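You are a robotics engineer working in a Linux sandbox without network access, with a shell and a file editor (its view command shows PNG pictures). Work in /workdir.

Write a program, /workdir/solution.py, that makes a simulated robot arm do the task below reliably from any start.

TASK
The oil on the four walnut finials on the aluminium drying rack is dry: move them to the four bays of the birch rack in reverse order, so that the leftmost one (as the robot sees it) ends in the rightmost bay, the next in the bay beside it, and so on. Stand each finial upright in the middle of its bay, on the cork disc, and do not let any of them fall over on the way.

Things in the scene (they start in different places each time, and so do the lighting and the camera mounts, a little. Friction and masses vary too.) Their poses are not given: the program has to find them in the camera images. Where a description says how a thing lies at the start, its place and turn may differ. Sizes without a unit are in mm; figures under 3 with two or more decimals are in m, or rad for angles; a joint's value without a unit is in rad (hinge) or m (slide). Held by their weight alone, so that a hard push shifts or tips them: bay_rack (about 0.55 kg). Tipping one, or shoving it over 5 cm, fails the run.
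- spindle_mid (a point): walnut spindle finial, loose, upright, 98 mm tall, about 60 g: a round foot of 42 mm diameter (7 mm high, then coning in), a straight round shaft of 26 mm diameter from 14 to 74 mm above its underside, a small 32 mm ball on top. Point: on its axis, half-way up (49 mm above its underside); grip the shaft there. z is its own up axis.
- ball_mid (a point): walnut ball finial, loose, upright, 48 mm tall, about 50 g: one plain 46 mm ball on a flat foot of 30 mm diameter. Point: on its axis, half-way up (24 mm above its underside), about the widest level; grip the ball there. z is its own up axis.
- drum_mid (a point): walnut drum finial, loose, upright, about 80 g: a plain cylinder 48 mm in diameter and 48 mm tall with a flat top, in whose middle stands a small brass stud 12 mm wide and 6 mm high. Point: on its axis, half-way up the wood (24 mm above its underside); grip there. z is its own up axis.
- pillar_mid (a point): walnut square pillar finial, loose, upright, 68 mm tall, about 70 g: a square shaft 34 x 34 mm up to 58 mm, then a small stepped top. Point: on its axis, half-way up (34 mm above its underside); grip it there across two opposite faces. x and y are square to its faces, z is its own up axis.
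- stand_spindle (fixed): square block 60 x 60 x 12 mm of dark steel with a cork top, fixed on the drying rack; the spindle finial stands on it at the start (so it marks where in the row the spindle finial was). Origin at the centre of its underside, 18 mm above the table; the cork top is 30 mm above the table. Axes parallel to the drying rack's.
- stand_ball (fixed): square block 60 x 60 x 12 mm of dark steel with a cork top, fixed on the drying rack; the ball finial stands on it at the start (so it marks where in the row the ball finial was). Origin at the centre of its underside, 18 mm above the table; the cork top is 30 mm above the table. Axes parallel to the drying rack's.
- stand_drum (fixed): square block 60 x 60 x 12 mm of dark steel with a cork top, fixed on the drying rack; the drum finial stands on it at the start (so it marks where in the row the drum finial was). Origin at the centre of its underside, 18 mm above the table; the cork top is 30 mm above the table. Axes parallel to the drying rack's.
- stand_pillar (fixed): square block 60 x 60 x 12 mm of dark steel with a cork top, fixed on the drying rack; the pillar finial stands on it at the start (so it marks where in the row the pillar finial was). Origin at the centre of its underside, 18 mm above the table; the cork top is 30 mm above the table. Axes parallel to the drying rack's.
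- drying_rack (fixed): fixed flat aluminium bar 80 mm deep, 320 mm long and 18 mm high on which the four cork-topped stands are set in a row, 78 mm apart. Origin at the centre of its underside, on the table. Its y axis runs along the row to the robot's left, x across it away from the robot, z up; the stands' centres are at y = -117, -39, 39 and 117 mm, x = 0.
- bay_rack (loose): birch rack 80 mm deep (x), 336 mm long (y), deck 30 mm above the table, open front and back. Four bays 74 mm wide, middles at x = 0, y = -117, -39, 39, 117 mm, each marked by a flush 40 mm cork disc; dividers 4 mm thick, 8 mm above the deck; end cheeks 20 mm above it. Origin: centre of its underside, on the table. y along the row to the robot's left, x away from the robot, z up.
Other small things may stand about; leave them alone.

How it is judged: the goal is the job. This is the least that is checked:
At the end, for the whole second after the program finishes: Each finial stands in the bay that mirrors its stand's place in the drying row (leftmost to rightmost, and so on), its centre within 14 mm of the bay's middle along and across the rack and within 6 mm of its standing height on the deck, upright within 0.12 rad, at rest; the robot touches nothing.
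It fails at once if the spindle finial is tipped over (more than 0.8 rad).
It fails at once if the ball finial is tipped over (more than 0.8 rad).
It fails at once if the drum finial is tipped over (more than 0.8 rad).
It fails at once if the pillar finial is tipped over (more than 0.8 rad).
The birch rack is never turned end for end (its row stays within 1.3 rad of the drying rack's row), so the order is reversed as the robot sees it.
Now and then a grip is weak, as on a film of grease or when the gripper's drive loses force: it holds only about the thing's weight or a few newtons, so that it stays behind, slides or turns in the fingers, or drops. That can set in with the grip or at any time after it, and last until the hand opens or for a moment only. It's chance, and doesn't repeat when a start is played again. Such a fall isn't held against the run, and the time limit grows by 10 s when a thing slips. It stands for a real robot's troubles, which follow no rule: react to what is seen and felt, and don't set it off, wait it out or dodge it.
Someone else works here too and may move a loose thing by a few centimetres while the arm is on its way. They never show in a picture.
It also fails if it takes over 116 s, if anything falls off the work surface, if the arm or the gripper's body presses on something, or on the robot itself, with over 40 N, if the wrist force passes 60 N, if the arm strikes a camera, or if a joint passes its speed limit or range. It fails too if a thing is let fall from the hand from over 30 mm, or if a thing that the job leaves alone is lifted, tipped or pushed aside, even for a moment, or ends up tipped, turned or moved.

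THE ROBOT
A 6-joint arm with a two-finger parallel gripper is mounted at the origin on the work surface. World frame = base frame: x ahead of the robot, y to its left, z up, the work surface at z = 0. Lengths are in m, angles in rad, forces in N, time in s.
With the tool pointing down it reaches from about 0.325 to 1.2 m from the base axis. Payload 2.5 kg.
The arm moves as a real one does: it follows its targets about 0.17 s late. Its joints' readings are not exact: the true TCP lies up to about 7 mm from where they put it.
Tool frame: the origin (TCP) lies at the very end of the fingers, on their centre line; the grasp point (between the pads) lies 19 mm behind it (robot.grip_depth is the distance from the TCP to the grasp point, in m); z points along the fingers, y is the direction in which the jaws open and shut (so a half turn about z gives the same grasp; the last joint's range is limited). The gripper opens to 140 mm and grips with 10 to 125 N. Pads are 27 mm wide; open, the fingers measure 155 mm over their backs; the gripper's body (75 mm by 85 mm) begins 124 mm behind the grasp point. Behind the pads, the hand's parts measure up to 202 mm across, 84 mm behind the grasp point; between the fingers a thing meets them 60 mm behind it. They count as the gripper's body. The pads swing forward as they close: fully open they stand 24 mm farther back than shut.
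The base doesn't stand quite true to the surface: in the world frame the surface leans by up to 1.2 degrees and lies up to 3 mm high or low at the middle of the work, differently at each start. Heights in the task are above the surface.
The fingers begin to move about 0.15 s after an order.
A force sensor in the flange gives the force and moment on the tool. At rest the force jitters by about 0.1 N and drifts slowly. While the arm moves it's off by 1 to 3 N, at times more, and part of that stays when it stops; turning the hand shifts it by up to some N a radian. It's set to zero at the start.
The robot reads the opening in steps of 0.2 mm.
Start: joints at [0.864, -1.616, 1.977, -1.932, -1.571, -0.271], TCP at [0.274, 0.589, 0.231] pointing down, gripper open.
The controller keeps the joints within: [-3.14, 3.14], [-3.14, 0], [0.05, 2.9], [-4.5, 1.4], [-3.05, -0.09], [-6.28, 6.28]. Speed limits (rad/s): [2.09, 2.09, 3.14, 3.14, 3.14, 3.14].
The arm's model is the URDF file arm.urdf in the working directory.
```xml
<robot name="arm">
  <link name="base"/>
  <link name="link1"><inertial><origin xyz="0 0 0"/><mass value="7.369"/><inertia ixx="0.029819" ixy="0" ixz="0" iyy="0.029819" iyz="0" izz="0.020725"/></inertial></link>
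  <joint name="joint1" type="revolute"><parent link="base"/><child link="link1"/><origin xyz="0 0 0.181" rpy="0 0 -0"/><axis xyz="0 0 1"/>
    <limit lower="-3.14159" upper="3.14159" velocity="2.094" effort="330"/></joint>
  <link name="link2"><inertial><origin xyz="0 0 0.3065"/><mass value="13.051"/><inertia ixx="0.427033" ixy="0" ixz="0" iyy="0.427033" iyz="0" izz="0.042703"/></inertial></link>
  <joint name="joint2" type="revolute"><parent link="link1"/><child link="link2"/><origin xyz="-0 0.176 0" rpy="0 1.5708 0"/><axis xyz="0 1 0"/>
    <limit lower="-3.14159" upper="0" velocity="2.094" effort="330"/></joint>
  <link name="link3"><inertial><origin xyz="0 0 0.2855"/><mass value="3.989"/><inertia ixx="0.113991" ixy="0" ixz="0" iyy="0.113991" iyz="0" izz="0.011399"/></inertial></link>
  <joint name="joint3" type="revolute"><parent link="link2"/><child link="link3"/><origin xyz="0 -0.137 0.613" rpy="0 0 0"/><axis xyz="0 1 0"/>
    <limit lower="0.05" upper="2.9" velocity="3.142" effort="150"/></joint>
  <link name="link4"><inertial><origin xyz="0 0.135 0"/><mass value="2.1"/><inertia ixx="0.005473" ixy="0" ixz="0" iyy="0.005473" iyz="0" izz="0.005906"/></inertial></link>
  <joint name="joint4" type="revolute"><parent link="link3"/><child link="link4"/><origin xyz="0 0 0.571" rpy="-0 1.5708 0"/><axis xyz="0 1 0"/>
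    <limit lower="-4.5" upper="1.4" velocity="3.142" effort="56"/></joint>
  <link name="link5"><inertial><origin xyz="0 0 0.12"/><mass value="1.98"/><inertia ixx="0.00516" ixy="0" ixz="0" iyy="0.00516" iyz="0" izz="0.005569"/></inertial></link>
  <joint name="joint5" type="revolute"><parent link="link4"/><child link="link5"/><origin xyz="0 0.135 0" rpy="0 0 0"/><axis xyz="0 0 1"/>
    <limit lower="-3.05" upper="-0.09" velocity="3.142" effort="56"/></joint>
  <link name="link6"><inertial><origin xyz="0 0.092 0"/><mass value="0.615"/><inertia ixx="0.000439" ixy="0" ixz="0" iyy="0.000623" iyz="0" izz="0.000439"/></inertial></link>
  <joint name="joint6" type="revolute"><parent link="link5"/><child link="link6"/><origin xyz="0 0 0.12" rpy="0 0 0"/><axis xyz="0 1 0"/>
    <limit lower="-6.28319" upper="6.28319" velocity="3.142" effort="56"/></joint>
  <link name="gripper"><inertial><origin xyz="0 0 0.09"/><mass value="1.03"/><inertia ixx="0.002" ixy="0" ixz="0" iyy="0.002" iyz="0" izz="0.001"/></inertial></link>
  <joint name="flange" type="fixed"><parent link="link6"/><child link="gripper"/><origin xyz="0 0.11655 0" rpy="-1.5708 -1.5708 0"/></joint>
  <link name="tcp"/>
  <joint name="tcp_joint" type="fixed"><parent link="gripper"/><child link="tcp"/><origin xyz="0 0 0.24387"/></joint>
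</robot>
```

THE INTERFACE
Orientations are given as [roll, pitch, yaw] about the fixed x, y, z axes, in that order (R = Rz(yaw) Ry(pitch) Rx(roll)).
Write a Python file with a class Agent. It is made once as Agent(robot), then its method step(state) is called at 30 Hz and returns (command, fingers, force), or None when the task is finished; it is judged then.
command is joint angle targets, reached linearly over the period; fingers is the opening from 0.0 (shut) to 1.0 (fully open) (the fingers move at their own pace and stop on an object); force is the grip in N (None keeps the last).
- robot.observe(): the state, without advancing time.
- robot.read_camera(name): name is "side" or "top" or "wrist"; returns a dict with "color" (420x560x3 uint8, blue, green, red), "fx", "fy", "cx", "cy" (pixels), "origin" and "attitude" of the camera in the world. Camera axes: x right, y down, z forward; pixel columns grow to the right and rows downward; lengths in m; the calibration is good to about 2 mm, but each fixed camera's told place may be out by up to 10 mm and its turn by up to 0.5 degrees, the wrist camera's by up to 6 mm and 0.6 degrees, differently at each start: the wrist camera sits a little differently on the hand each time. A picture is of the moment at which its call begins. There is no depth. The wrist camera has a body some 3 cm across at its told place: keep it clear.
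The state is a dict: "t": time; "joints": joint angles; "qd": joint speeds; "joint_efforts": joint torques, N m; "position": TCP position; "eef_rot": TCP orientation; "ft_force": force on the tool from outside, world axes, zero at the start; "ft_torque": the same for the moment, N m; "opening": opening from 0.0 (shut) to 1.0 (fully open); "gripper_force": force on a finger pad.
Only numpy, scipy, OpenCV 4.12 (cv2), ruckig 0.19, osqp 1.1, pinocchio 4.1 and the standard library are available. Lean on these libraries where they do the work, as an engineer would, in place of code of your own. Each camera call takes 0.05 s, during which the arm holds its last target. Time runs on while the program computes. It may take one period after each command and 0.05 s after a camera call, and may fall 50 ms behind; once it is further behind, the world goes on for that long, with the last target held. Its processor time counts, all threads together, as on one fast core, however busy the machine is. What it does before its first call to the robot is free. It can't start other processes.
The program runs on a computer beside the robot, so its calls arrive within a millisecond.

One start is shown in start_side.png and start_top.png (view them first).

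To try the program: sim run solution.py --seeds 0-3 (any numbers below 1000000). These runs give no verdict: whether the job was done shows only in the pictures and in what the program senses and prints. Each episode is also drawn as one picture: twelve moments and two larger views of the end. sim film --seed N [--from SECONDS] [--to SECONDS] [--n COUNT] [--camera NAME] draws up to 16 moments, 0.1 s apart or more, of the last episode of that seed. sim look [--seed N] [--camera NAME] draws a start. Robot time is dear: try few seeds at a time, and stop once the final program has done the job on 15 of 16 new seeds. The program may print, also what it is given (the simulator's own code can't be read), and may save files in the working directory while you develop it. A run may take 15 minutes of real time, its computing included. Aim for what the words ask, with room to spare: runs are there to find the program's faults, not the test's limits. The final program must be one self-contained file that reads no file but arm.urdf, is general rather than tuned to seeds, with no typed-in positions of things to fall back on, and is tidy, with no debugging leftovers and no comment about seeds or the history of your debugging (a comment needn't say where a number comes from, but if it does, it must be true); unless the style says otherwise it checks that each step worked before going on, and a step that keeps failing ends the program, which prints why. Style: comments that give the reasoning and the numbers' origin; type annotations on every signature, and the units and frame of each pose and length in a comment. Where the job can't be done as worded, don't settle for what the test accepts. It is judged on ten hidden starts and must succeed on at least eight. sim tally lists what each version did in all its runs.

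View /workdir/start_side.png

View /workdir/start_top.png

```bash
cd /workdir; ls -la; sim --help; nproc; python3 -V
```

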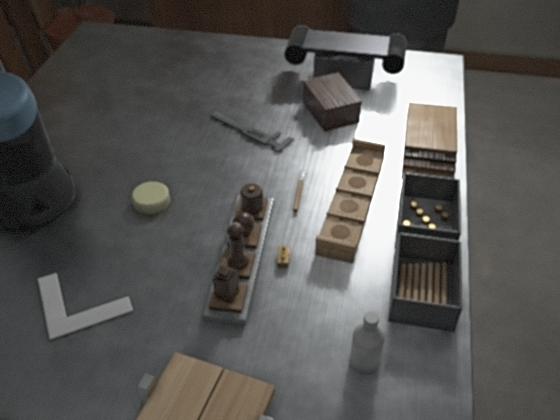

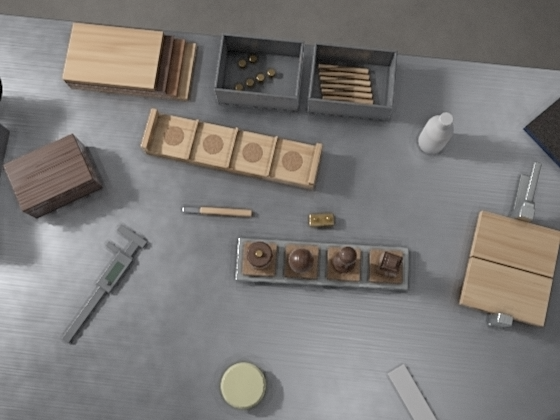

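```text
total 608
drwxr-xr-x  3 agent agent   4096 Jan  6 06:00 .
drwxr-xr-x 23 root  root    4096 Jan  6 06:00 ..
-rw-r--r--  1 agent agent   2862 Jan  1  1970 arm.urdf
drwxr-xr-x  2 agent agent   4096 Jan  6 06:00 pics
-rw-r--r--  1 agent agent 308047 Jan  1  1970 start_side.png
-rw-r--r--  1 agent agent 291886 Jan  1  1970 start_top.png
usage: sim [-h] {run,look,film,tally} ...

positional arguments:
  {run,look,film,tally}

options:
  -h, --help            show this help message and exit
4
Python 3.13.15
```

```bash
cd /workdir; sim run --help; sim look --help; sim film --help; sim tally; for s in 1 2 3 4 5 6; do sim look --seed $s --camera top; done; ls pics
```

```text
usage: sim run [-h] [--seeds SEEDS] [--film] program

positional arguments:
  program

options:
  -h, --help     show this help message and exit
  --seeds SEEDS
  --film
usage: sim look [-h] [--seed SEED] [--camera CAMERA]

options:
  -h, --help       show this help message and exit
  --seed SEED
  --camera CAMERA
usage: sim film [-h] [--seed SEED] [--from START] [--to STOP] [--n N]
                [--camera CAMERA]

options:
  -h, --help       show this help message and exit
  --seed SEED
  --from START
  --to STOP
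  --n N
  --camera CAMERA
no runs yet
picture: /workdir/pics/look_1.png
picture: /workdir/pics/look_2.png
picture: /workdir/pics/look_3.png
picture: /workdir/pics/look_4.png
picture: /workdir/pics/look_5.png
picture: /workdir/pics/look_6.png
look_1.png
look_2.png
look_3.png
look_4.png
look_5.png
look_6.png
```

```bash
cd /workdir; python3 -c "
import cv2,numpy as np
ims=[cv2.imread(f'pics/look_{i}.png') for i in range(1,7)]
print(ims[0].shape)
cv2.imwrite('pics/m.png',np.vstack([np.hstack(ims[:3]),np.hstack(ims[3:])]))"; sim look --seed 1 --camera wrist
```

View /workdir/pics/m.png

View /workdir/pics/look_1.png

```text
(420, 560, 3)
picture: /workdir/pics/look_7.png
```

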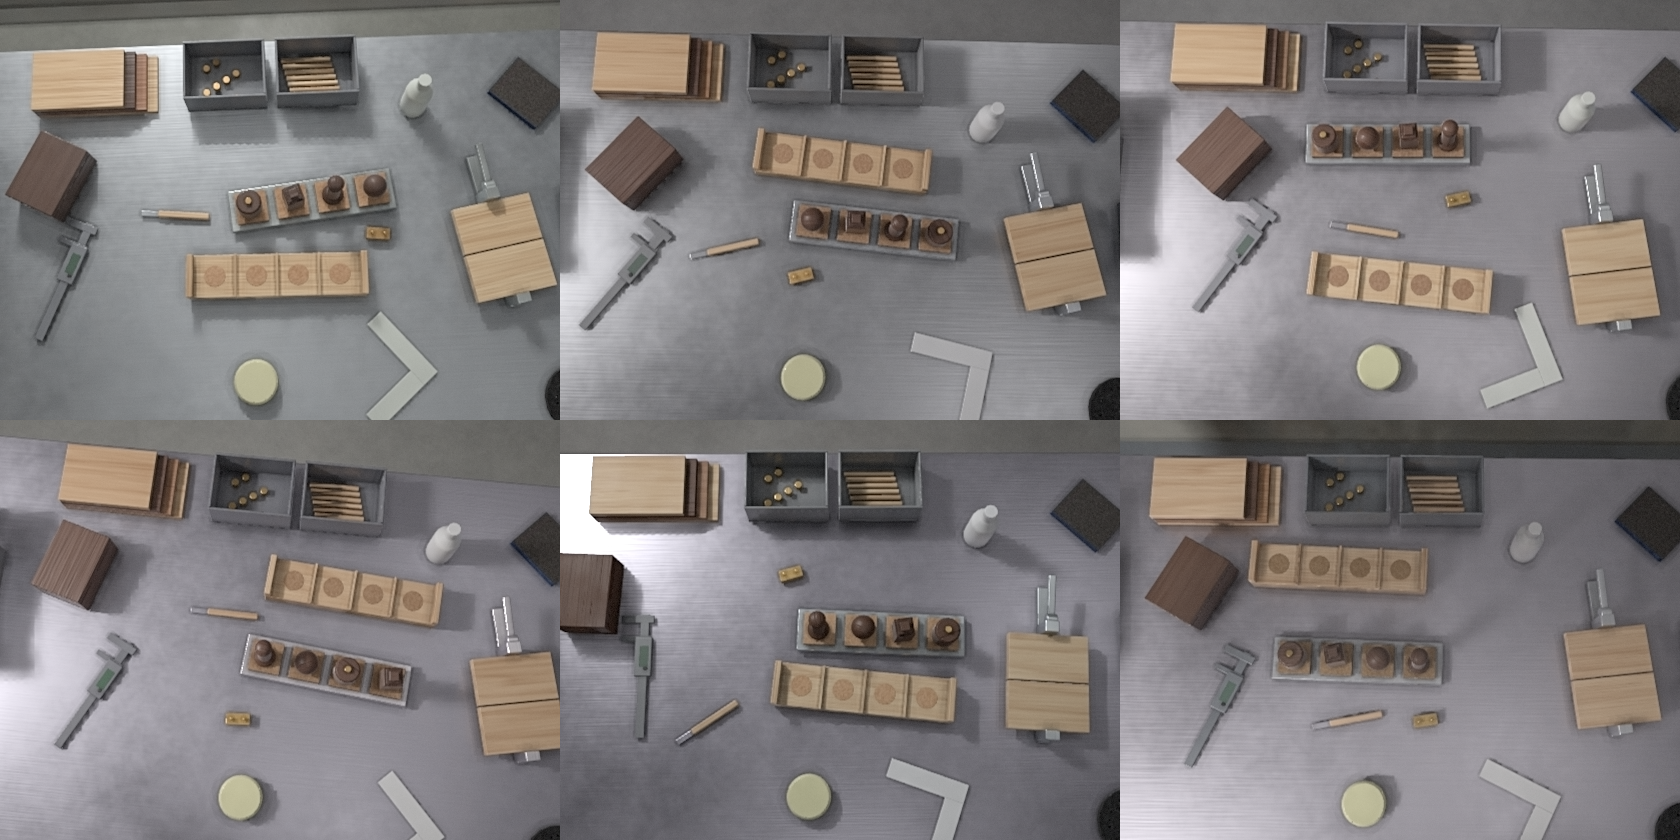

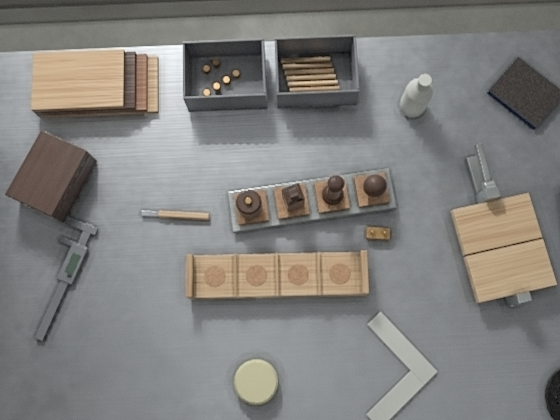

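View /workdir/pics/look_7.png

```bash
cd /workdir; mkdir -p dev data; cat > dev/probe.py <<'E'
import numpy as np, pickle, time
class Agent:
    def __init__(s, robot):
        s.r=robot
        print([a for a in dir(robot) if not a.startswith('_')], robot.grip_depth)
    def step(s, st):
        print(st)
        d={'st':st}
        for n in ('top','side','wrist'):
            c=s.r.read_camera(n); d[n]=c
            print(n,{k:v for k,v in c.items() if k!='color'})
        pickle.dump(d,open(f'data/start_{time.time_ns()}.pkl','wb'))
        return None
E
sim run dev/probe.py --seeds 1-2; ls data
```

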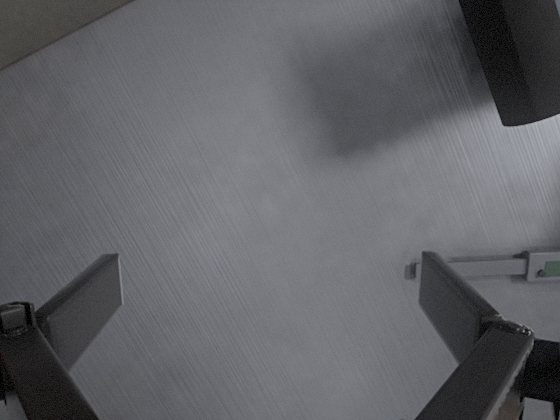

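```text
seed 1: ran (1.45 s)
  peaks (forces smoothed over 0.04 s; joint_speed as a share of its limit): {'wrist_N': 0.03, 'joint_speed': 0.0}
  printed:
    ['MotionError', 'grip_depth', 'observe', 'read_camera'] 0.0188
    {'t': 0.0, 'joints': array([ 0.8640017 , -1.61629539,  1.97740169, -1.93190663, -1.57079727,
           -0.27099532]), 'qd': array([-0.00056027,  0.00043128, -0.00211802,  0.00033192,  0.00269621,
            0.00206718]), 'joint_efforts': array([-8.65524333e-01, -3.95767649e+01, -4.47451588e+01, -4.30072681e+00,
           -3.03020928e-04,  3.11102991e-02]), 'position': array([0.27439773, 0.5892592 , 0.23121042]), 'eef_rot': array([ 3.14159067e+00, -3.60119063e-06,  1.13499702e+00]), 'ft_force': array([0., 0., 0.]), 'ft_torque': array([0.00559133, 0.00372734, 0.00210687]), 'gripper_force': 0.0, 'opening': 0.9995999999999998}
    top {'fx': 636.4738438368219, 'fy': 636.4738438368219, 'cx': 287.2076408041788, 'cy': 212.98928968154252, 'origin': array([ 0.34541483, -0.0204426 ,  1.21862913]), 'attitude': array([-2.95617511,  0.01005112, -1.61237779])}
    side {'fx': 590.2024264366955, 'fy': 590.2024264366955, 'cx': 282.75128738007373, 'cy': 211.1647398681268, 'origin': array([ 0.76302907, -0.8017463 ,  0.88932094]), 'attitude': array([-2.36727282,  0.03855668,  0.2082482 ])}
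    wrist {'fx': 451.8767437797579, 'fy': 451.8767437797579, 'cx': 283.0048052167092, 'cy': 208.895238245932, 'origin': array([0.31071003, 0.66215157, 0.45643473]), 'attitude': array([ 2.90198795e+00, -1.17262956e-03, -4.35557014e-01])}
seed 2: ran (1.45 s)
  peaks (forces smoothed over 0.04 s; joint_speed as a share of its limit): {'wrist_N': 0.02, 'joint_speed': 0.0}
  printed:
    ['MotionError', 'grip_depth', 'observe', 'read_camera'] 0.0188
    {'t': 0.0, 'joints': array([ 0.86401469, -1.61629499,  1.97740797, -1.9318978 , -1.5708079 ,
           -0.27098727]), 'qd': array([-0.00066789, -0.00105184,  0.00160552,  0.00070269,  0.00149484,
           -0.00213391]), 'joint_efforts': array([ 1.91462891e-01, -4.15534925e+01, -4.43260853e+01, -4.24794530e+00,
           -2.03385363e-02, -2.39767830e-02]), 'position': array([0.27438864, 0.58925519, 0.231205  ]), 'eef_rot': array([3.14158459e+00, 1.41812649e-05, 1.13500196e+00]), 'ft_force': array([0., 0., 0.]), 'ft_torque': array([-8.58331837e-05,  8.12297377e-04,  6.12548133e-04]), 'gripper_force': 0.0, 'opening': 0.9995999999999998}
    top {'fx': 636.4738438368219, 'fy': 636.4738438368219, 'cx': 287.2076408041788, 'cy': 212.98928968154252, 'origin': array([ 0.33588491, -0.02372135,  1.223622  ]), 'attitude': array([-2.93895371, -0.01317341, -1.5571706 ])}
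    side {'fx': 590.2024264366955, 'fy': 590.2024264366955, 'cx': 282.75128738007373, 'cy': 211.1647398681268, 'origin': array([ 0.74246204, -0.80893875,  0.90361524]), 'attitude': array([-2.38473373, -0.01992988,  0.22704995])}
    wrist {'fx': 451.8767437797579, 'fy': 451.8767437797579, 'cx': 283.0048052167092, 'cy': 208.895238245932, 'origin': array([0.31070714, 0.6621568 , 0.45642967]), 'attitude': array([ 2.90198794e+00, -1.17246756e-03, -4.35556905e-01])}
2 run
start_1799215344943471104.pkl
start_1799215345159296370.pkl
```

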